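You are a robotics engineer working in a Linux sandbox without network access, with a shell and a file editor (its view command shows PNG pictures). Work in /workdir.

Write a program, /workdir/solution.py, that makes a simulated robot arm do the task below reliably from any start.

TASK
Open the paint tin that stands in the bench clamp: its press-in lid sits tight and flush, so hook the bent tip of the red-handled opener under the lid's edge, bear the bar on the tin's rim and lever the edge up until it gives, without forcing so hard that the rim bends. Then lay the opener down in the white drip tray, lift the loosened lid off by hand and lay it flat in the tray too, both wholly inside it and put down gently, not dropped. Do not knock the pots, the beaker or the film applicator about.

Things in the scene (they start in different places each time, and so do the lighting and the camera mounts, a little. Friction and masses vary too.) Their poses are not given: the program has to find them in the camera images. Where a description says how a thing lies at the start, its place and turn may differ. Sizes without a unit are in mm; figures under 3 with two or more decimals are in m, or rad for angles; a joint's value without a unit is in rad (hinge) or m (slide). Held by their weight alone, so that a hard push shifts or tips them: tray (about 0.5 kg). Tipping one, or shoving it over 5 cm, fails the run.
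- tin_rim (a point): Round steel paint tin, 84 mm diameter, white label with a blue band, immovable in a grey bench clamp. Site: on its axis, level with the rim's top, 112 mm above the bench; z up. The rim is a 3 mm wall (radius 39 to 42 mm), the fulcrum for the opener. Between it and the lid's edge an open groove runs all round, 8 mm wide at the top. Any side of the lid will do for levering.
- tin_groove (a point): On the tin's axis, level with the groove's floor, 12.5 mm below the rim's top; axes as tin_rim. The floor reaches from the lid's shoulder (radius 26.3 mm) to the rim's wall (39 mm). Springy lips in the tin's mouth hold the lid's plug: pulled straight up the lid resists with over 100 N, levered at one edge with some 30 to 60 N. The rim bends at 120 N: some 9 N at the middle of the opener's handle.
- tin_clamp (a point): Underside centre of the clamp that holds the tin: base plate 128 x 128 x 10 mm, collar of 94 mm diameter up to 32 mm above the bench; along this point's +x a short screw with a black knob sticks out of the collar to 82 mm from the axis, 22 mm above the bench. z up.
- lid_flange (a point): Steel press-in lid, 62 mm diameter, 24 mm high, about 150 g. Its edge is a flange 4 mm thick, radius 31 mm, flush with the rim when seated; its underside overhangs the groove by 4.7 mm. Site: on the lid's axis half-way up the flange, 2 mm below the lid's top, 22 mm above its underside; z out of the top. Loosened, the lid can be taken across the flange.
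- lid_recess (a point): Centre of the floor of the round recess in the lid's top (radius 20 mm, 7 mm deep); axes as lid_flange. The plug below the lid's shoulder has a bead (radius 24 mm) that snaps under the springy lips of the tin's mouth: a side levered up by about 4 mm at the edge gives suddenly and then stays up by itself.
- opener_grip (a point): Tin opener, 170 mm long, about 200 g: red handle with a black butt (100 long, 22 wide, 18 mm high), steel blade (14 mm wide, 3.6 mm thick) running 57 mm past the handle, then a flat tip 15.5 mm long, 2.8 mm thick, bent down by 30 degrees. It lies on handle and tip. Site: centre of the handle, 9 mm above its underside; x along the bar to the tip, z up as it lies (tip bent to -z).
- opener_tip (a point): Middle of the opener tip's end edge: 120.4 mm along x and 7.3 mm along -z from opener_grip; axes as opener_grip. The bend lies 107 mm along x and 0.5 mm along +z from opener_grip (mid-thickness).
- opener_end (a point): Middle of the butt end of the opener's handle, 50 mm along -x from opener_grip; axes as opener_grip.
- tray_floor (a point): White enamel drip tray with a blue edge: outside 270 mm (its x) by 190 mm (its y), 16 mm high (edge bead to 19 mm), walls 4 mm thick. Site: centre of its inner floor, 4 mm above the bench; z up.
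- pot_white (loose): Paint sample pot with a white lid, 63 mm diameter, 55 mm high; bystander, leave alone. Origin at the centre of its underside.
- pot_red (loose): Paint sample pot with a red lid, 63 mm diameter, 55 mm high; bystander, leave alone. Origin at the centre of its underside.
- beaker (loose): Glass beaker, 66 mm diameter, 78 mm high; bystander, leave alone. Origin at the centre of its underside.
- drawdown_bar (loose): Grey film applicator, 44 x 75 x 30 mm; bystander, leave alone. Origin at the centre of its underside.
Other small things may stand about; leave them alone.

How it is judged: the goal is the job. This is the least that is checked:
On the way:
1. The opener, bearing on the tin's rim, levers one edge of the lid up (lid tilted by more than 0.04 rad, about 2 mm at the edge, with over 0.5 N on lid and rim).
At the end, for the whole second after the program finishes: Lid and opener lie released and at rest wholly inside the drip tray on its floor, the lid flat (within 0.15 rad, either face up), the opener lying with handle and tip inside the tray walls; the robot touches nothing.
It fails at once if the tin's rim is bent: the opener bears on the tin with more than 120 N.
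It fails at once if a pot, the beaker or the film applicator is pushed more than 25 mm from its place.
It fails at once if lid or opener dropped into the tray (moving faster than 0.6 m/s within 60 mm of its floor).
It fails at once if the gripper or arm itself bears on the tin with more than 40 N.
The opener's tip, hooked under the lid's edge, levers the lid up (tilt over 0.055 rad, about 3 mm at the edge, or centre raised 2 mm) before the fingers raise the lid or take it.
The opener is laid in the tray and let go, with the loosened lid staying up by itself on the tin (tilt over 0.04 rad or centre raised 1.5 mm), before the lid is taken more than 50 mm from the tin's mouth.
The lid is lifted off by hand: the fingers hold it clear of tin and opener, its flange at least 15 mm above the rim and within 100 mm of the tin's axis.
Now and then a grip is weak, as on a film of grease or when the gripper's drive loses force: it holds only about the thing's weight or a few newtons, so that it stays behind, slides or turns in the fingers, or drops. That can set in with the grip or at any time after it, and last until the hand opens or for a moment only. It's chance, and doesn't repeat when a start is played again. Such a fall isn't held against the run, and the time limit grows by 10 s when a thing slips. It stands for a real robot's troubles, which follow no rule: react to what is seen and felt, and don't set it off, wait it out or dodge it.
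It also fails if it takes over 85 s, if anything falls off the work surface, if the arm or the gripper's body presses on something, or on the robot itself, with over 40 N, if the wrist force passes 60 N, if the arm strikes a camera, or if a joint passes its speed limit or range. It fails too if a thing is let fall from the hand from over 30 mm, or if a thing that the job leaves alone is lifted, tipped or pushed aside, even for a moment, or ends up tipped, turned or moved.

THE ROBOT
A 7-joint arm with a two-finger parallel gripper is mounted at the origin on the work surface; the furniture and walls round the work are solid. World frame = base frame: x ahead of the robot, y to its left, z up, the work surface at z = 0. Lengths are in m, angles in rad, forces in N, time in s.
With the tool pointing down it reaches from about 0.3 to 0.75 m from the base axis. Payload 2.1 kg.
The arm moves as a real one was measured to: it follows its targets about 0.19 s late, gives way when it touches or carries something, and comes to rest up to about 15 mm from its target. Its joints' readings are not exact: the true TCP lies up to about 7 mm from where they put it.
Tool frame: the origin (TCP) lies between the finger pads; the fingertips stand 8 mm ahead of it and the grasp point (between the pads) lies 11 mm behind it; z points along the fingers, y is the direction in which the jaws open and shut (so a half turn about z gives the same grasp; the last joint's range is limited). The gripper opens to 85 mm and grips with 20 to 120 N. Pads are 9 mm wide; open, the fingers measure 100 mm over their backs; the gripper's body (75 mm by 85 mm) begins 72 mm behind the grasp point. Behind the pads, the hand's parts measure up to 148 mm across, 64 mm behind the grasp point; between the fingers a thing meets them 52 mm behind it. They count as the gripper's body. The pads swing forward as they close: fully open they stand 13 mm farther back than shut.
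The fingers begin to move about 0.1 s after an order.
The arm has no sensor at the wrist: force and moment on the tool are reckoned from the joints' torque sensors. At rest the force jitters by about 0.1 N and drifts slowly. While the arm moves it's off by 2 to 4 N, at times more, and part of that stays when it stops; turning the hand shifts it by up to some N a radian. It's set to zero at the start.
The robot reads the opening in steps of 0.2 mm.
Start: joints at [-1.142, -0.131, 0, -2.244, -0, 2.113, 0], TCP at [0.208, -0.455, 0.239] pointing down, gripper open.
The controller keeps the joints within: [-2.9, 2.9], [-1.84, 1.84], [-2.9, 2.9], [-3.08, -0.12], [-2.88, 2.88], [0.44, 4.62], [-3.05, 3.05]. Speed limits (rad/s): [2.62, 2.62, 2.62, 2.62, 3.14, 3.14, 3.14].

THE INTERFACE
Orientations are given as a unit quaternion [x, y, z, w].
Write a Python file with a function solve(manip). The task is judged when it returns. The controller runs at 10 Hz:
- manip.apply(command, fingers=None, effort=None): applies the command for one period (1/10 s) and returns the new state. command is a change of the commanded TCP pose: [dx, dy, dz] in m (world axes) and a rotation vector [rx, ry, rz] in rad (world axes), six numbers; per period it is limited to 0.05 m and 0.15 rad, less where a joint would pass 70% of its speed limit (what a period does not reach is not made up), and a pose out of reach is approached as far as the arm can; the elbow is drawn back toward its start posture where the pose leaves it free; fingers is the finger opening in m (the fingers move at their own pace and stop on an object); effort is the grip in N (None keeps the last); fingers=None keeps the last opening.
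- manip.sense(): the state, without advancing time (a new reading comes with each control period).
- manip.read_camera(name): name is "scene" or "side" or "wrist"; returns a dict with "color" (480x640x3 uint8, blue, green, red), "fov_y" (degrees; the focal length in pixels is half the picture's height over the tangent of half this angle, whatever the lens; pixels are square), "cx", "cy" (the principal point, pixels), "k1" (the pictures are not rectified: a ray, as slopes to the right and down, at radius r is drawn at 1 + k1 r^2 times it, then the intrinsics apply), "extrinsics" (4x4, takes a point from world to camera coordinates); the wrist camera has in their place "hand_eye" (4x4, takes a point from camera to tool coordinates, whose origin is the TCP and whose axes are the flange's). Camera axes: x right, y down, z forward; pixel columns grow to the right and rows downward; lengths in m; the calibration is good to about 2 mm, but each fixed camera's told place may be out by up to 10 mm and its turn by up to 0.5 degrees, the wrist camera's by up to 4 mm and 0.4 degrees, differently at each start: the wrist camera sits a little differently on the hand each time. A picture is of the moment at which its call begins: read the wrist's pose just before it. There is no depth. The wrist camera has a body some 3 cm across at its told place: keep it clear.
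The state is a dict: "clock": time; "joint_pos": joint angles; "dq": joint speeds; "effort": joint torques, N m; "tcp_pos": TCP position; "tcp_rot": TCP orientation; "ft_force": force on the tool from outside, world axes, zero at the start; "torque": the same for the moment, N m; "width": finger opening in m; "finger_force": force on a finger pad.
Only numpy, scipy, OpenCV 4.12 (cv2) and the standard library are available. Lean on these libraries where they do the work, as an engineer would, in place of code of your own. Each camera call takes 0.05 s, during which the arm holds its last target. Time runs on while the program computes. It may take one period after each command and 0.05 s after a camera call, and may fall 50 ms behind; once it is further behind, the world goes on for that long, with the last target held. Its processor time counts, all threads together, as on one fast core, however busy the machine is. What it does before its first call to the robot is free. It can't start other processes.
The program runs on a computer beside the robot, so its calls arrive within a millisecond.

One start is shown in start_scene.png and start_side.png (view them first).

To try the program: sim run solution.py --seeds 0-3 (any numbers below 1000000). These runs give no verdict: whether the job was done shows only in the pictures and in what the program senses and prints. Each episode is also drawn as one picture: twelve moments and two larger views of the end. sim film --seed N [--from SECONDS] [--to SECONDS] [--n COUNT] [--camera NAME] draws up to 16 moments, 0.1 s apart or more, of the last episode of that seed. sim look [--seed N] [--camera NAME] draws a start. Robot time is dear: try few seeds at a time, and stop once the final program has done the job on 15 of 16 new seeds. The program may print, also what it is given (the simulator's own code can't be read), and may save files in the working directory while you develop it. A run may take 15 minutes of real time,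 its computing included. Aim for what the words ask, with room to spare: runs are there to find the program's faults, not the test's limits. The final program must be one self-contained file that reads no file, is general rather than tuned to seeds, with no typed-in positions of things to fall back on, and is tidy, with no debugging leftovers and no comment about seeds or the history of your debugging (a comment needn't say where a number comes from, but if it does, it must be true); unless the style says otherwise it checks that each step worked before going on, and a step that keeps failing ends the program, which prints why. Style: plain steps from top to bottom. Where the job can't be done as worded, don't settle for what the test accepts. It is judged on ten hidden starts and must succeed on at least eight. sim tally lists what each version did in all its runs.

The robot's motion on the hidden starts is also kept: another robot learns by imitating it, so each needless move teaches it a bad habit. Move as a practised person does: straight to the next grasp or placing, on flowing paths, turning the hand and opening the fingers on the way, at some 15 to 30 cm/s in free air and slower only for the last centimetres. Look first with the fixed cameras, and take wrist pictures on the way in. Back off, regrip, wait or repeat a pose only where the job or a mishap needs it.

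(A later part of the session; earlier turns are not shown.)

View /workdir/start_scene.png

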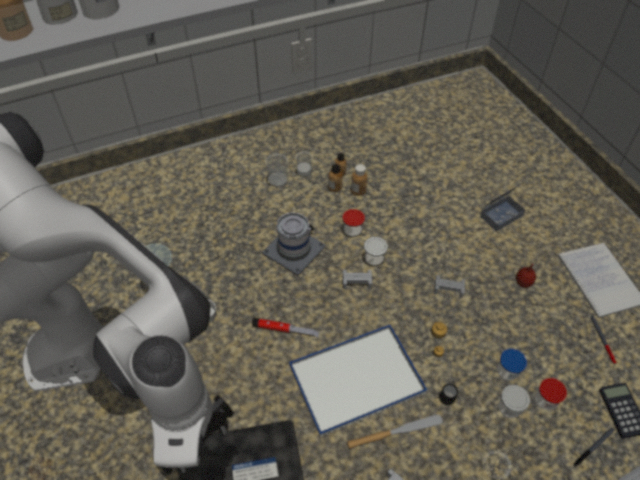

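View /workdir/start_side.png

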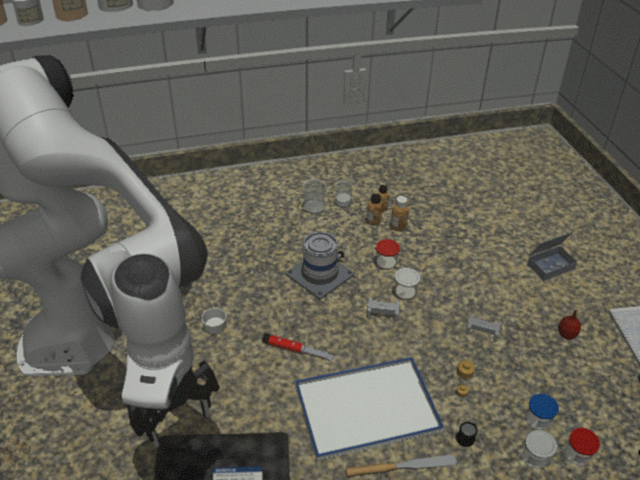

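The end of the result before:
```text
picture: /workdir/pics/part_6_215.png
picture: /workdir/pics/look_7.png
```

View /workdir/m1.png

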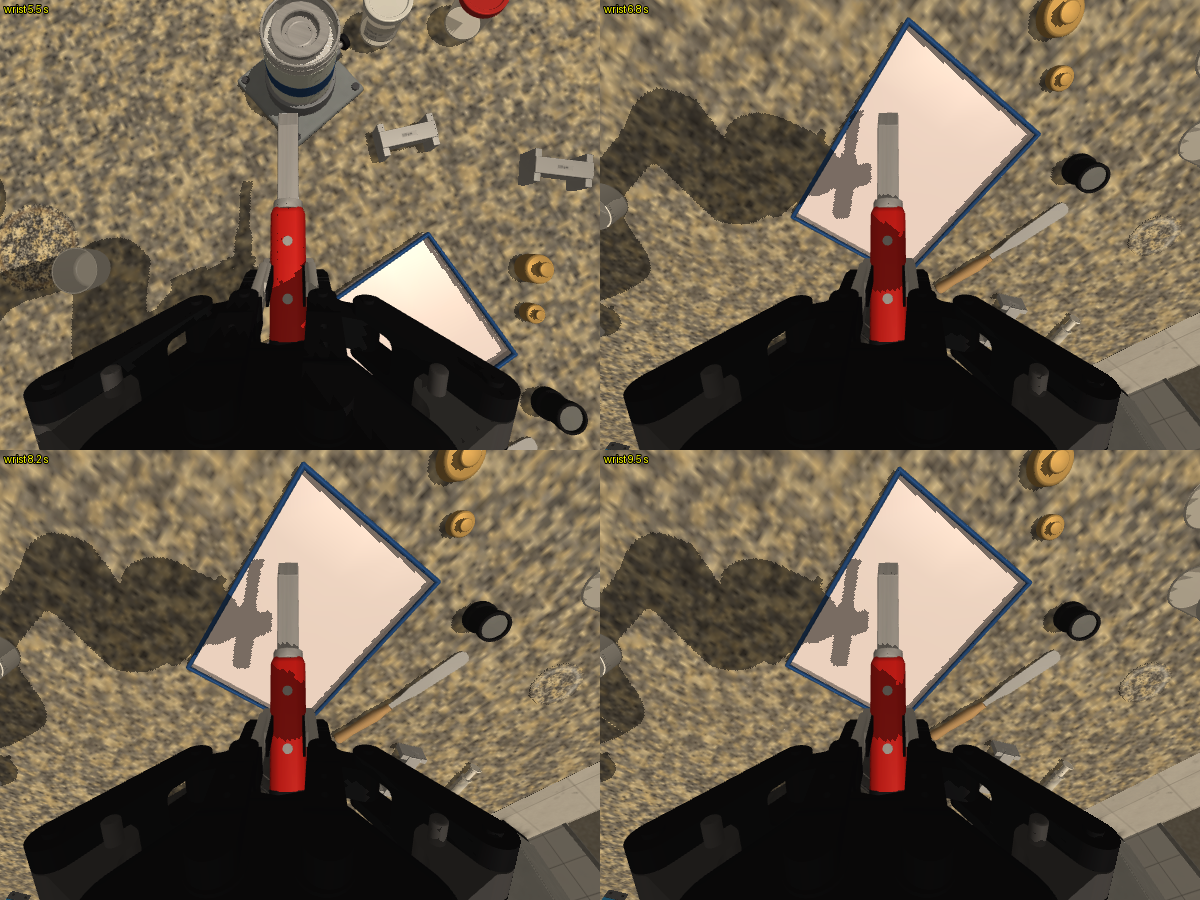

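```bash
cd /workdir && cat probe1.py; sim run probe1.py --seeds 200-231 | grep -vE 'drawn|peaks|printed' | paste - - | cut -c1-80
```

```text
import numpy as np, pickle, glob
def solve(m):
    out={n:m.read_camera(n) for n in ('scene','side','wrist')}
    out['s']=m.sense()
    k=int(out['scene']['color'].sum()%100000)
    print(k)
    pickle.dump(out,open(f'd/fix_{k}.pkl','wb'))
seed 200: ran (1.45 s)	    56079
seed 201: ran (1.45 s)	    24845
seed 202: ran (1.45 s)	    1409
seed 203: ran (1.45 s)	    309
seed 204: ran (1.45 s)	    92337
seed 205: ran (1.45 s)	    28967
seed 206: ran (1.45 s)	    39219
seed 207: ran (1.45 s)	    44445
seed 208: ran (1.45 s)	    90037
seed 209: ran (1.45 s)	    65533
seed 210: ran (1.45 s)	    48821
seed 211: ran (1.45 s)	    88
seed 212: ran (1.45 s)	    43173
seed 213: ran (1.45 s)	    58682
seed 214: ran (1.45 s)	    38087
seed 215: ran (1.45 s)	    92591
seed 216: ran (1.45 s)	    41876
seed 217: ran (1.45 s)	    80277
seed 218: ran (1.45 s)	    7024
seed 219: ran (1.45 s)	    80820
seed 220: ran (1.45 s)	    24352
seed 221: ran (1.45 s)	    60802
seed 222: ran (1.45 s)	    83913
seed 223: ran (1.45 s)	    37877
seed 224: ran (1.45 s)	    65035
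seed 225: ran (1.45 s)	    38898
seed 226: ran (1.45 s)	    47768
seed 227: ran (1.45 s)	    92112
seed 228: ran (1.45 s)	    7089
seed 229: ran (1.45 s)	    54913
seed 230: ran (1.45 s)	    34311
seed 231: ran (1.45 s)	    47595
32 run
```

```bash
cd /workdir && cp solution.py sol_v22.py && cat > q11.py <<'E'
exec(open('sol_v22.py').read()); exec(open('off.py').read())
for f in sorted(glob.glob('d/fix_*.pkl'),key=__import__('os').path.getmtime):
    d=pickle.load(open(f,'rb')); V=[fv(d[n]) for n in ('side','scene')]
    T=[find_tin(v) for v in V]; Y=[find_tray(v) for v in V]; O=[find_opener(v) for v in V]
    dd=lambda a,b: None if a is None or b is None else round(np.linalg.norm(a-b)*1000)
    tin,tray,op=survey(V)
    print(f[6:-4],'tin',tin[:2],[t is not None for t in T],dd(*T),'tray',[t is not None for t in Y],dd(*[y and y.centre for y in Y]),'op',op.origin[:2],[t is not None for t in O],dd(*[o and o.origin for o in O]),None if None in O else round(np.degrees(wrap(O[0].heading-O[1].heading))), 'tin-tray %.2f'%np.hypot(*(tin-tray.centre)[:2]))
E
OMP_NUM_THREADS=1 timeout 300 python3 q11.py
```

```text
65176 tin [0.6  0.26] [True, True] 13 tray [True, True] 7 op [0.48 0.02] [True, True] 11 0 tin-tray 0.53
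38847 tin [0.62 0.21] [True, True] 10 tray [True, True] 7 op [ 0.46 -0.03] [True, True] 8 0 tin-tray 0.40
12654 tin [0.67 0.11] [True, True] 14 tray [True, True] 13 op [ 0.61 -0.02] [True, True] 16 0 tin-tray 0.42
40641 tin [0.67 0.16] [True, True] 13 tray [True, True] 13 op [0.47 0.04] [True, True] 12 0 tin-tray 0.35
28855 tin [0.55 0.24] [True, True] 11 tray [True, True] 6 op [0.52 0.06] [True, True] 8 0 tin-tray 0.41
17683 tin [0.56 0.15] [True, True] 13 tray [True, True] 9 op [ 0.55 -0.07] [True, True] 12 -1 tin-tray 0.41
87815 tin [0.66 0.13] [True, True] 7 tray [True, True] 6 op [ 0.48 -0.03] [True, True] 5 0 tin-tray 0.37
61589 tin [0.61 0.29] [True, True] 8 tray [True, True] 3 op [0.52 0.  ] [True, True] 2 0 tin-tray 0.54
1409 tin [0.67 0.09] [True, True] 38 tray [True, True] 28 op [0.51 0.05] [True, True] 36 -1 tin-tray 0.35
24845 tin [0.58 0.2 ] [True, True] 15 tray [True, True] 13 op [0.52 0.06] [True, True] 14 0 tin-tray 0.42
309 tin [0.63 0.21] [True, True] 8 tray [True, True] 9 op [0.66 0.05] [True, True] 8 0 tin-tray 0.39
56079 tin [0.52 0.3 ] [True, True] 15 tray [True, True] 12 op [0.53 0.02] [True, True] 10 -1 tin-tray 0.55
28967 tin [0.66 0.26] [True, True] 1 tray [True, True] 3 op [ 0.65 -0.06] [True, True] 2 0 tin-tray 0.53
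92337 tin [0.64 0.14] [True, True] 9 tray [True, True] 9 op [ 0.47 -0.05] [True, True] 9 -2 tin-tray 0.42
44445 tin [0.55 0.09] [True, True] 18 tray [True, True] 17 op [ 0.45 -0.04] [True, True] 16 1 tin-tray 0.40
39219 tin [0.64 0.1 ] [True, True] 7 tray [True, True] 7 op [ 0.47 -0.13] [True, True] 6 1 tin-tray 0.43
65533 tin [0.56 0.22] [True, True] 19 tray [True, True] 16 op [ 0.59 -0.05] [True, True] 15 0 tin-tray 0.49
90037 tin [0.56 0.29] [True, True] 4 tray [True, True] 5 op [ 0.55 -0.03] [True, True] 4 3 tin-tray 0.49
48821 tin [0.58 0.31] [True, True] 3 tray [True, True] 3 op [0.58 0.09] [True, True] 3 1 tin-tray 0.59
58682 tin [0.6  0.24] [True, True] 9 tray [True, True] 14 op [0.55 0.03] [True, True] 12 -4 tin-tray 0.56
43173 tin [0.59 0.22] [True, True] 6 tray [True, True] 6 op [ 0.58 -0.02] [True, True] 4 1 tin-tray 0.49
88 tin [0.61 0.11] [True, True] 20 tray [True, True] 14 op [ 0.61 -0.1 ] [True, True] 17 -1 tin-tray 0.40
92591 tin [0.69 0.07] [False, True] None tray [True, True] 10 op [ 0.55 -0.1 ] [True, True] 14 0 tin-tray 0.37
38087 tin [0.58 0.15] [True, True] 35 tray [True, True] 27 op [ 0.5  -0.07] [True, True] 32 0 tin-tray 0.41
41876 tin [0.62 0.19] [True, True] 29 tray [True, True] 17 op [ 0.6  -0.02] [True, True] 24 0 tin-tray 0.43
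80277 tin [0.57 0.23] [True, True] 29 tray [True, True] 24 op [0.5  0.02] [True, True] 27 -1 tin-tray 0.44
80820 tin [0.6  0.17] [True, True] 15 tray [True, True] 13 op [ 0.46 -0.04] [True, True] 14 -1 tin-tray 0.34
7024 tin [0.62 0.2 ] [True, True] 1 tray [True, True] 4 op [ 0.53 -0.1 ] [True, True] 3 -2 tin-tray 0.50
24352 tin [0.61 0.09] [True, True] 37 tray [True, True] 27 op [ 0.46 -0.12] [True, True] 32 1 tin-tray 0.42
60802 tin [0.6  0.21] [True, True] 13 tray [True, True] 12 op [ 0.51 -0.03] [True, True] 8 -2 tin-tray 0.50
83913 tin [0.63 0.08] [True, True] 26 tray [True, True] 20 op [ 0.42 -0.16] [True, True] 20 0 tin-tray 0.29
65035 tin [0.59 0.1 ] [True, True] 10 tray [True, True] 7 op [0.51 0.01] [True, True] 10 -1 tin-tray 0.38
37877 tin [0.62 0.12] [True, True] 11 tray [True, True] 10 op [ 0.62 -0.02] [True, True] 10 1 tin-tray 0.41
38898 tin [0.52 0.09] [True, True] 5 tray [True, True] 5 op [ 0.55 -0.08] [True, True] 4 1 tin-tray 0.44
47768 tin [0.65 0.18] [True, True] 17 tray [True, True] 17 op [ 0.52 -0.08] [True, True] 16 0 tin-tray 0.46
7089 tin [0.71 0.04] [True, True] 8 tray [True, True] 8 op [ 0.48 -0.02] [True, True] 10 0 tin-tray 0.37
92112 tin [0.65 0.16] [True, True] 10 tray [True, True] 9 op [0.49 0.08] [True, True] 10 -1 tin-tray 0.46
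54913 tin [0.53 0.29] [True, True] 22 tray [True, True] 20 op [ 0.64 -0.15] [True, True] 20 1 tin-tray 0.61
47595 tin [0.6  0.19] [True, True] 3 tray [True, True] 4 op [0.54 0.01] [True, True] 5 3 tin-tray 0.51
34311 tin [0.48 0.25] [True, True] 7 tray [True, True] 3 op [ 0.51 -0.  ] [True, True] 5 -3 tin-tray 0.50
```

```bash
cd /workdir && cat > q12.py <<'E'
exec(open('sol_v22.py').read()); exec(open('off.py').read())
def cands(view):
    for pixels in blue_blobs(view):
        band = view.on_plane(pixels, BAND_Z); middle = band.mean(0); away = along(azimuth(middle - view.eye))
        width, depth = np.ptp(band @ np.cross(away, UP)), np.ptp(band @ away)
        if 0.04 < width < 0.13 and 0.01 < depth < 0.08 and in_reach(middle):
            above, on, below = view.sample(np.array([band + 0.02 * UP, band, band - 0.02 * UP]))[..., 2].mean(1)
            yield middle,width,depth,min(above,below)/on,len(pixels)
good=[];bad=[]
for f in sorted(glob.glob('d/fix_*.pkl')):
    d=pickle.load(open(f,'rb')); V=[fv(d[n]) for n in ('side','scene')]; tin,tray,_=survey(V)
    for i,v in enumerate(V):
        C=list(cands(v)); g=[c for c in C if np.hypot(*(c[0]-tin)[:2])<.07]
        good.append(g[0][1:] if g else (0,0,0,0))
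        if '92591' in f: print(i,[(c[0][:2],np.round(c[1:],3).tolist()) for c in C])
        for c in C:
            if np.hypot(*(c[0]-tin)[:2])>.07 and c[3]>1.2: bad.append((f,i,c[0][:2],np.round(c[1:],3).tolist(),in_tray(tray,c[0],-.02)))
np.set_printoptions(precision=3)
print(np.percentile(good,[0,3,50,97,100],axis=0)); print(len(bad),sum(b[-1] for b in bad)); [print(b) for b in bad if not b[-1]]
d=pickle.load(open('d/fix_92591.pkl','rb')); cv2.imwrite('m.png',cv2.resize(d['side']['color'][150:450,200:600],None,fx=3,fy=3))
E
OMP_NUM_THREADS=1 timeout 300 python3 q12.py
```

View /workdir/m.png

```text
0 [(array([ 0.32, -0.44]), [0.046, 0.013, 1.157, 100.0]), (array([ 0.48, -0.25]), [0.051, 0.063, 2.297, 63.0]), (array([ 0.32, -0.44]), [0.049, 0.015, 1.104, 124.0]), (array([0.69, 0.05]), [0.041, 0.036, 2.21, 67.0]), (array([ 0.3 , -0.43]), [0.091, 0.024, 0.825, 268.0])]
1 [(array([0.68, 0.04]), [0.064, 0.018, 3.671, 66.0]), (array([ 0.32, -0.44]), [0.047, 0.012, 1.049, 99.0]), (array([0.68, 0.04]), [0.074, 0.03, 2.766, 106.0]), (array([ 0.32, -0.44]), [0.067, 0.015, 0.868, 169.0]), (array([0.68, 0.04]), [0.083, 0.038, 2.05, 158.0]), (array([ 0.3 , -0.44]), [0.094, 0.021, 0.767, 290.0])]
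[[  0.041   0.016   1.774  50.   ]
 [  0.059   0.018   2.025  52.74 ]
 [  0.068   0.025   3.482  77.   ]
 [  0.078   0.035   6.444 123.89 ]
 [  0.079   0.038   7.845 132.   ]]
39 19
('d/fix_1409.pkl', 0, array([ 0.314, -0.434]), [0.048, 0.014, 1.219, 115.0], False)
('d/fix_24352.pkl', 0, array([ 0.311, -0.463]), [0.047, 0.015, 1.205, 115.0], False)
('d/fix_28967.pkl', 0, array([ 0.314, -0.447]), [0.047, 0.013, 1.202, 118.0], False)
('d/fix_28967.pkl', 1, array([ 0.555, -0.357]), [0.083, 0.071, 1.415, 52.0], False)
('d/fix_309.pkl', 0, array([ 0.416, -0.289]), [0.1, 0.036, 2.985, 55.0], False)
('d/fix_309.pkl', 0, array([ 0.317, -0.448]), [0.047, 0.014, 1.208, 111.0], False)
('d/fix_38087.pkl', 1, array([ 0.658, -0.377]), [0.054, 0.068, 1.837, 52.0], False)
('d/fix_43173.pkl', 0, array([ 0.315, -0.455]), [0.048, 0.013, 1.22, 109.0], False)
('d/fix_47595.pkl', 0, array([ 0.312, -0.456]), [0.048, 0.015, 1.204, 112.0], False)
('d/fix_47768.pkl', 0, array([ 0.244, -0.257]), [0.066, 0.032, 3.608, 157.0], False)
('d/fix_47768.pkl', 1, array([ 0.25 , -0.321]), [0.047, 0.028, 2.808, 147.0], False)
('d/fix_54913.pkl', 0, array([ 0.307, -0.452]), [0.048, 0.012, 1.218, 107.0], False)
('d/fix_56079.pkl', 0, array([ 0.316, -0.439]), [0.048, 0.013, 1.212, 110.0], False)
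('d/fix_60802.pkl', 0, array([ 0.318, -0.451]), [0.048, 0.013, 1.318, 105.0], False)
('d/fix_7024.pkl', 0, array([ 0.306, -0.439]), [0.048, 0.015, 1.201, 111.0], False)
('d/fix_7089.pkl', 0, array([ 0.31 , -0.456]), [0.046, 0.013, 1.201, 110.0], False)
('d/fix_80820.pkl', 0, array([ 0.316, -0.455]), [0.048, 0.014, 1.202, 122.0], False)
('d/fix_87815.pkl', 1, array([ 0.468, -0.328]), [0.109, 0.033, 1.471, 69.0], False)
('d/fix_90037.pkl', 0, array([ 0.325, -0.448]), [0.048, 0.014, 1.237, 112.0], False)
('d/fix_92337.pkl', 0, array([ 0.307, -0.447]), [0.046, 0.014, 1.407, 113.0], False)
```

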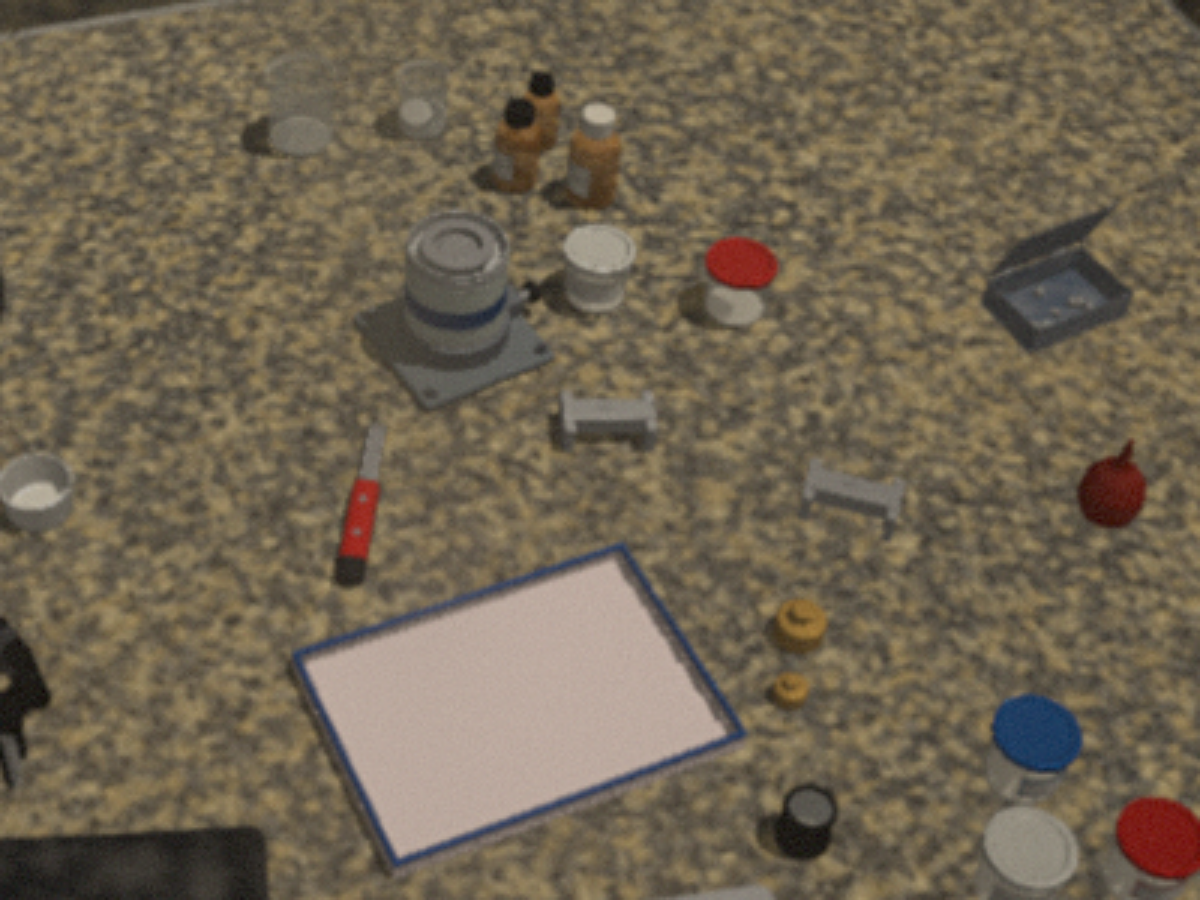

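```bash
cd /workdir && cat > ed.py <<'E'
s=open('dev.py').read()
def rep(a,b):
    global s
    assert s.count(a)==1,(s.count(a),a)
    s=s.replace(a,b)
rep("for level in (0.6, 0.45, 0.33):","for level in (0.6, 0.5, 0.41, 0.33):")
a=s.index('def find_tin'); b=s.index('def find_opener(')
s=s[:a]+'''def find_tins(view, tray):
    """Candidates for the centre of the rim, from the near half of the blue band on the tin's white label."""
    for pixels in blue_blobs(view):
        band = view.on_plane(pixels, BAND_Z)
        middle = band.mean(0)
        away = along(azimuth(middle - view.eye))
        width, depth = np.ptp(band @ np.cross(away, UP)), np.ptp(band @ away)
        tray_edge = in_tray(tray, view.on_plane(pixels.mean(0), TRAY_EDGE_Z), -0.04)
        if 0.055 < width < 0.1 and 0.016 < depth < 0.055 and in_reach(middle) and not tray_edge:
            above, on, below = view.sample(np.array([band + 0.02 * UP, band, band - 0.02 * UP]))[..., 2].mean(1)
            if min(above, below) > 1.5 * on:
                yield at_height(middle + 0.035 * away, RIM_Z)


def agreed(places, others):
    """The places that both fixed cameras show, as nearly as their calibration allows."""
    return [(a + b) / 2 for a in places for b in others if np.linalg.norm(a - b) < 0.05]


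'''+s[b:]
rep("view.on_plane(pixels, 0.018)","view.on_plane(pixels, TRAY_EDGE_Z)")
rep("TRAY_FLOOR_Z, TRAY_INSIDE = 0.004,","TRAY_FLOOR_Z, TRAY_EDGE_Z, TRAY_INSIDE = 0.004, 0.018,")
a=s.index('def survey'); b=s.index('def above_opener')
s=s[:a]+'''def survey(views):
    """Tin, tray and opener, averaged over the fixed cameras where they agree."""
    def place(name, places, others):
        found = agreed(places, others) + places + others
        if not found:
            raise Failed(f"the fixed cameras do not show the {name}")
        return found[0]
    trays, openers = sightings(find_tray, views), sightings(find_opener, views)
    centre = place("tray", [t.centre for t in trays[:1]], [t.centre for t in trays[1:]])
    origin = place("opener", [o.origin for o in openers[:1]], [o.origin for o in openers[1:]])
    tray, opener = trays[0]._replace(centre=centre), openers[0]._replace(origin=origin)
    return place("tin", *[list(find_tins(view, tray)) for view in views]), tray, opener


'''+s[b:]
rep('''    one, other = map(new_patches, first_views, step_back(arm))
    for lid in ((a + b) / 2 for a in one for b in other if np.linalg.norm(a - b) < 0.03):
''','''    for lid in agreed(*map(new_patches, first_views, step_back(arm))):
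''')
rep('''    raise Slipped("its tip does not find the groove")''','''    if seen is None:
        raise Failed("the wrist camera does not find the tin")
    raise Slipped("its tip does not find the groove")''')
open('dev.py','w').write(s)
E
python3 ed.py; grep -v '#D' dev.py > solution.py; cat > q13.py <<'E'
import sol_v22 as old
exec(open('solution.py').read()); exec(open('off.py').read())
rng=np.random.default_rng(0); worst=0; bad=0; n=0; tm=[]
for f in sorted(glob.glob('d/fix_*.pkl')):
    d=pickle.load(open(f,'rb')); V=[fv(d[k]) for k in ('side','scene')]
    t0=time.process_time(); ref=survey(V); tm.append(time.process_time()-t0); o=old.survey(V)
    dd=[np.linalg.norm(ref[0]-o[0]),np.linalg.norm(ref[1].centre-o[1].centre),np.linalg.norm(ref[2].origin-o[2].origin)]
    if max(dd)>.002: print(f,'differs',np.array(dd)*1000)
    for g in (.65,.8,1,1.2):
        V=[fv(dict(d[k],color=np.clip(d[k]['color']*g*rng.uniform(.93,1.07,3)+rng.normal(0,2,(480,640,3)),0,255).astype(np.uint8))) for k in ('side','scene')]
        n+=1
        try:
            r=survey(V); e=[np.linalg.norm(r[0]-ref[0]),np.linalg.norm(r[1].centre-ref[1].centre),np.linalg.norm(r[2].origin-ref[2].origin),abs(wrap(r[2].heading-ref[2].heading))/10]
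            if max(e)>.02: print(f,g,np.array(e)*1000); bad+=1
        except Failed as x: print(f,g,x); bad+=1
print(bad,n,max(tm))
# fallen lid, recorded test
log,pics=load('o'); F=[fv(p[2]) for p in pics if p[0]!='wrist']; print(agreed(*map(new_patches,F[:2],F[-2:])))
E
OMP_NUM_THREADS=1 timeout 600 python3 q13.py; sim film --seed 213 --from 4.6 --to 10 --n 4 --camera wrist | tee f.txt; cp $(sed 's/picture: //' f.txt) m1.png
```

View /workdir/m1.png

```text
d/fix_61589.pkl differs [2.24 0.25 0.  ]
0 160 0.048854367000000565
[array([0.69, 0.22, 0.  ]), array([ 0.68, -0.12,  0.  ])]
picture: /workdir/pics/part_7_213.png
```

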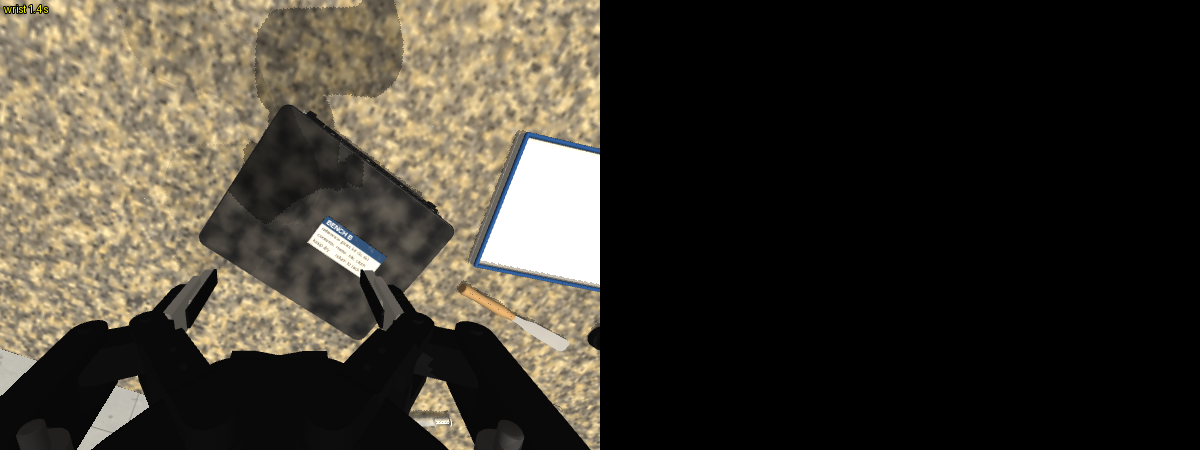

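```bash
cd /workdir && cat > ed.py <<'E'
s=open('dev.py').read()
def rep(a,b):
    global s
    assert s.count(a)==1,(s.count(a),a)
    s=s.replace(a,b)
rep('''def new_patches(before, view):
    """The places of lid-sized patches on the bench that were not in the earlier picture."""''','''def new_patches(before, view, tin):
    """The places of lid-sized patches that were not in the earlier picture, apart from the tin's open top."""''')
rep('''for pixels in blobs(core, 120)]''','''for pixels in blobs(core, 120)
             if np.linalg.norm(view.on_plane(pixels.mean(0), tin[2]) - tin) > 0.065]''')
rep("def find_fallen_lid(arm, first_views, opener):","def find_fallen_lid(arm, first_views, tin, opener):")
rep("agreed(*map(new_patches, first_views, step_back(arm)))","agreed(*[new_patches(before, view, tin) for before, view in zip(first_views, step_back(arm))])")
rep("lid = find_fallen_lid(arm, first_views, opener)","lid = find_fallen_lid(arm, first_views, tin, opener)")
open('dev.py','w').write(s)
E
python3 ed.py; grep -v '#D' dev.py > solution.py; awk 'length>120{print FNR}' solution.py; cat > q14.py <<'E'
exec(open('solution.py').read()); exec(open('off.py').read())
log,pics=load('o'); F=[fv(p[2]) for p in pics if p[0]!='wrist']; tin=np.array([.6694,.1342,.112]); print(agreed(*[new_patches(a,b,tin) for a,b in zip(F[:2],F[-2:])]))
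E
OMP_NUM_THREADS=1 timeout 100 python3 q14.py; sim run solution.py --seeds 215,300-304 | grep -v drawn; python3 ends.py 215 300 301 302 303 304
```

View /workdir/m.png

```text
[array([ 0.68, -0.12,  0.  ])]
seed 215: ran (34.05 s)
  peaks (forces smoothed over 0.04 s; joint_speed as a share of its limit): {'wrist_N': 11.8, 'joint_speed': 0.27}
  printed:
    the opener slipped: it left the fingers
    done: opener and lid lie in the tray
seed 300: ran (32.15 s)
  peaks (forces smoothed over 0.04 s; joint_speed as a share of its limit): {'wrist_N': 13.23, 'joint_speed': 0.53}
  printed:
    done: opener and lid lie in the tray
seed 301: ran (20.6 s)
  peaks (forces smoothed over 0.04 s; joint_speed as a share of its limit): {'wrist_N': 10.93, 'joint_speed': 0.28}
  printed:
    the opener slipped: it moved in the fingers
    stopped: the opener does not lie with its rivets up, so it cannot be used
seed 302: ran (31.95 s)
  peaks (forces smoothed over 0.04 s; joint_speed as a share of its limit): {'wrist_N': 13.4, 'joint_speed': 0.53}
  printed:
    done: opener and lid lie in the tray
seed 303: ran (31.45 s)
  peaks (forces smoothed over 0.04 s; joint_speed as a share of its limit): {'wrist_N': 12.29, 'joint_speed': 0.62}
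  printed:
    done: opener and lid lie in the tray
seed 304: ran (30.15 s)
  peaks (forces smoothed over 0.04 s; joint_speed as a share of its limit): {'wrist_N': 14.56, 'joint_speed': 0.46}
  printed:
    done: opener and lid lie in the tray
6 run
```

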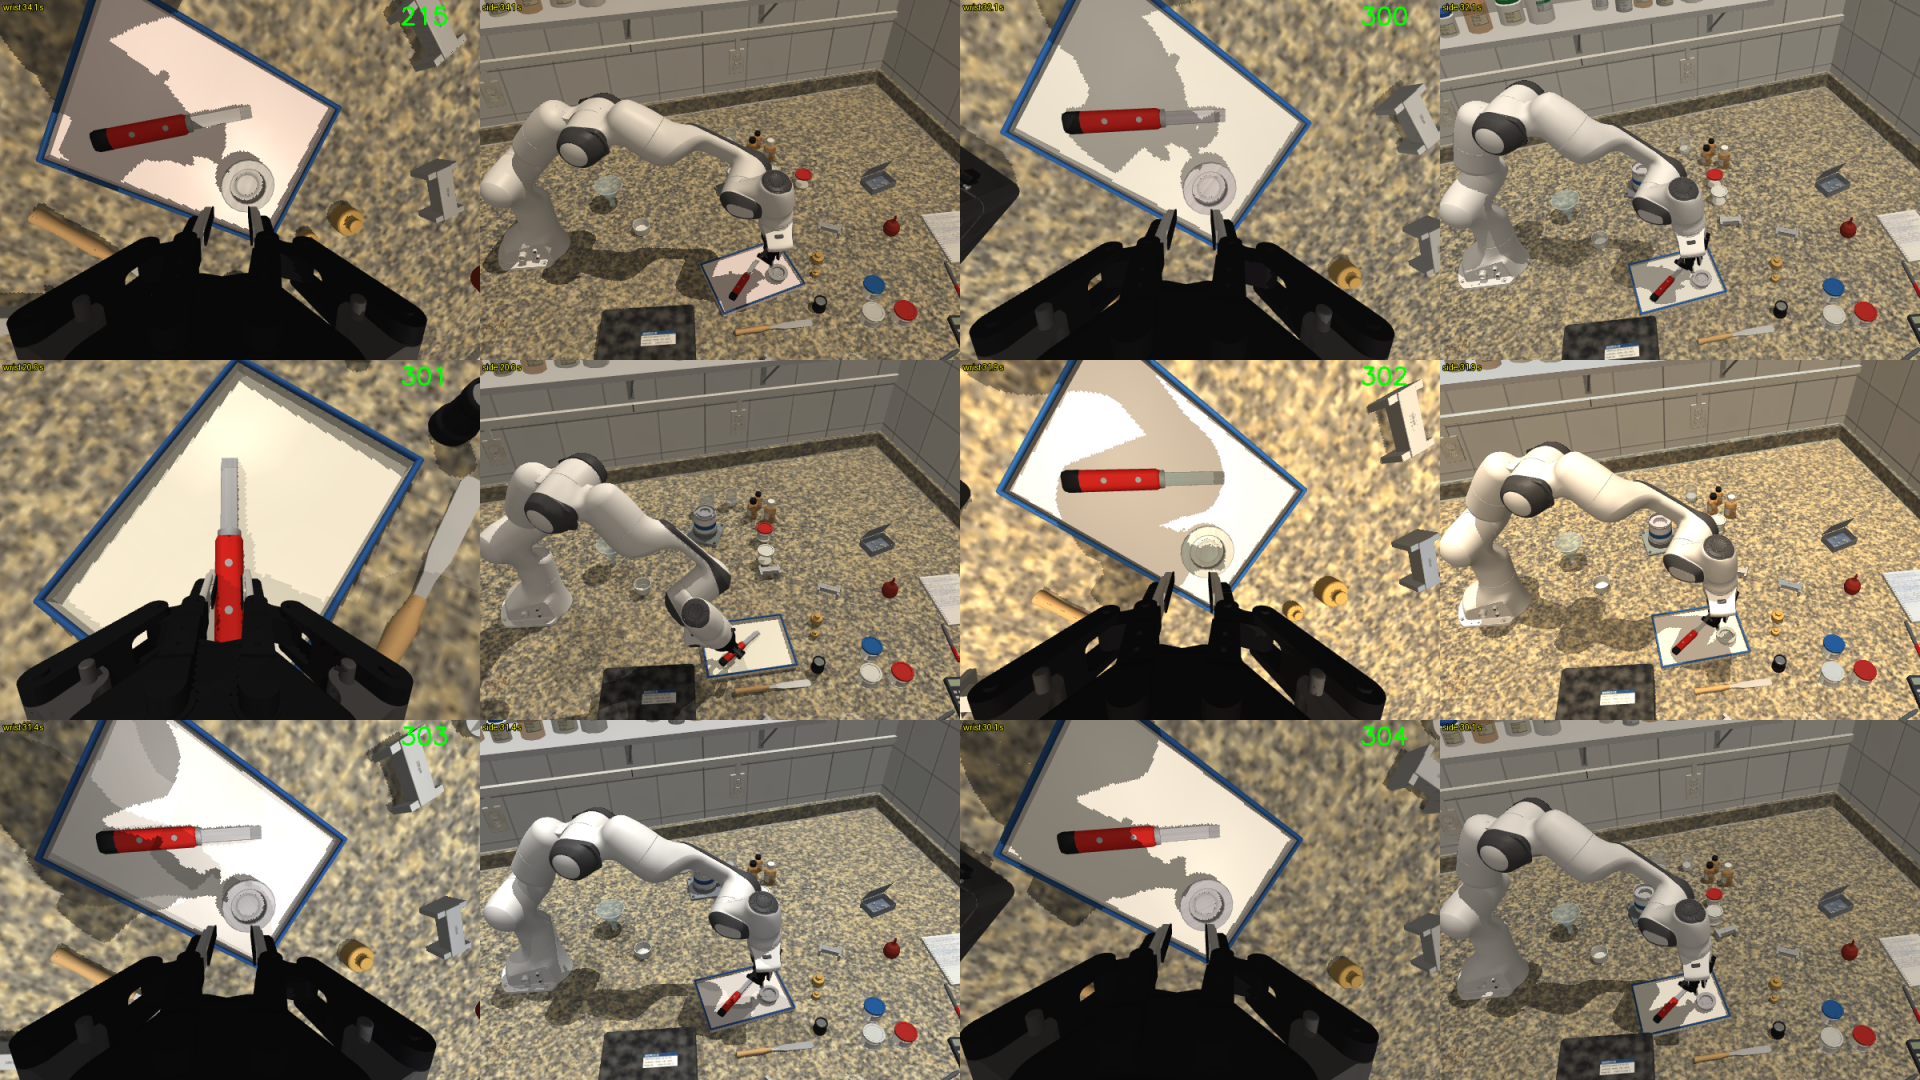

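```bash
cd /workdir && cat dev.py rec.py > try.py && sim run try.py --seeds 301 | cut -c1-180 | tee f.txt; k=$(grep 'log ' f.txt | awk '{print $2}'); cp d/run_$k.pkl d/run_s.pkl; cat > q15.py <<'E'
exec(open('solution.py').read()); exec(open('off.py').read())
log,pics=load(sys.argv[1]); W=[p for p in pics if p[0]=='wrist' and p[1]['width']<.02][:14]
A=[];B=[]
for p in W:
    v=wv(p[1],p[2])[1]; z=lambda im:cv2.resize(im[210:390,275:345],None,fx=2,fy=2,interpolation=cv2.INTER_NEAREST)
    A.append(z(v.img)); B.append(z(cv2.cvtColor(red_mask(v)*255,cv2.COLOR_GRAY2BGR)))
cv2.imwrite('m.png',np.vstack([np.hstack(A),np.hstack(B)]))
E
OMP_NUM_THREADS=1 timeout 100 python3 q15.py s
```

View /workdir/m.png

```text
seed 301: ran (20.65 s)
  peaks (forces smoothed over 0.04 s; joint_speed as a share of its limit): {'wrist_N': 11.84, 'joint_speed': 0.28}
  printed:
       survey [0.59 0.2  0.11] Tray(centre=array([ 0.58, -0.33,  0.  ]), turn=-0.1264637996298843) Pose(origin=array([ 0.52, -0.03,  0.01]), heading=4.562078703722018, pitch=0.0)
       mount [-3.21 -0.14 -0.65] 2.5260015866887215
       mount [-2.86 -0.29 -1.27] 1.3585227887560904
       mount [-3.08  0.   -0.17] 2.693519166057513
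       opener 2.9 Pose(origin=array([ 0.52, -0.04,  0.01]), heading=4.577083348629201, pitch=0.0) [-0.67  2.94 -0.13 -4.72 -0.06 10.91]
       opener 3.55 Pose(origin=array([ 0.52, -0.04,  0.01]), heading=4.592095234339477, pitch=0.0) [-2.17 -1.6   0.47 -0.28  0.85  5.79]
       closed 4.55 0.017278 101.31845599980807 [-1.47 -0.62 -1.39  9.25  2.22 -4.22] [ 3.4  -0.59  5.97]
       shift [ 0.16  0.05  0.06 -0.06]
       shift [-0.42  0.2   0.02  0.  ]
       shift None
    the opener slipped: it moved in the fingers
       no touch 13.55 122.6/0.7/-0.4 116.9/0.1/-0.3 111.9/0.2/-2.2 105.9/-0.2/-1.3 98.5/-0.6/-0.9 90.2/-0.5/-0.3 81.4/-0.3/0.1 72.5/0.0/-0.9 63.5/0.1/-1.0 54.7/0.1/-0.4 46.0/-0.0/-
       laid [[ 50.53  58.47   1.7 ]
     [-85.33 -44.38   9.  ]]
       opener 16.35 None [ 1.99  0.55 -1.47 -2.88 -6.96 -1.24]
       opener 17.55 None [ 0.6  -0.87 -0.89  3.19 -1.43 -1.07]
       closed 19.3 0.017278 100.8540826099243 [-3.19  2.81 -3.67  3.34  6.78  4.32] [5.   4.66 6.19]
    stopped: the opener does not lie with its rivets up, so it cannot be used
    log 6862
seed 301 drawn, picture: /workdir/pics/film_108_301.png
1 run
```

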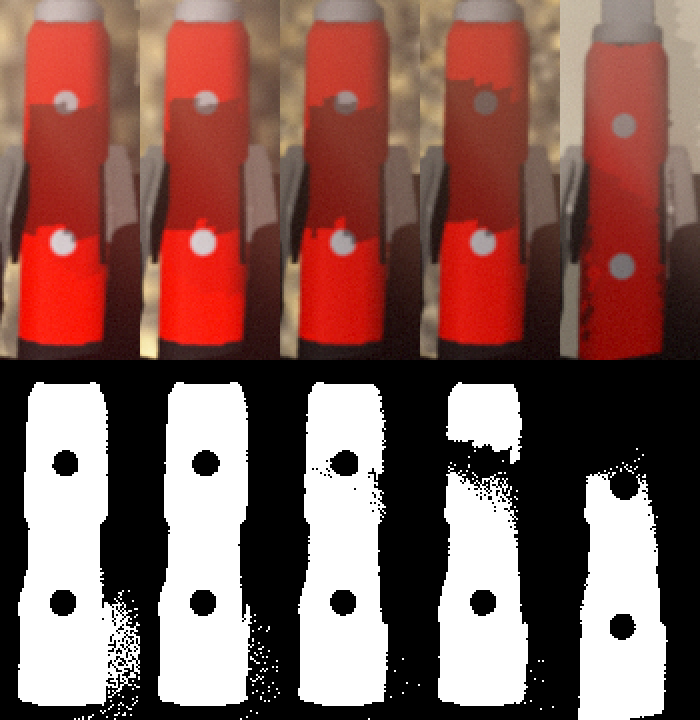

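```bash
cd /workdir && python3 show.py s 0 2 3 8 10 12
```

View /workdir/m.png

```bash
cd /workdir && python3 - <<'E'
import pickle,glob,cv2,numpy as np,os
F=sorted(glob.glob('d/fix_*.pkl'),key=os.path.getmtime)
ims=[]
for f in F:
    im=cv2.resize(pickle.load(open(f,'rb'))['wrist']['color'],(240,180),interpolation=cv2.INTER_AREA); im=(255*(im/255.)**.6).astype(np.uint8); cv2.putText(im,f[6:-4],(3,15),0,.5,(0,255,0),1); ims.append(im)
cv2.imwrite('m1.png',np.vstack([np.hstack(ims[i:i+8]) for i in range(0,40,8)]))
E
```

View /workdir/m1.png

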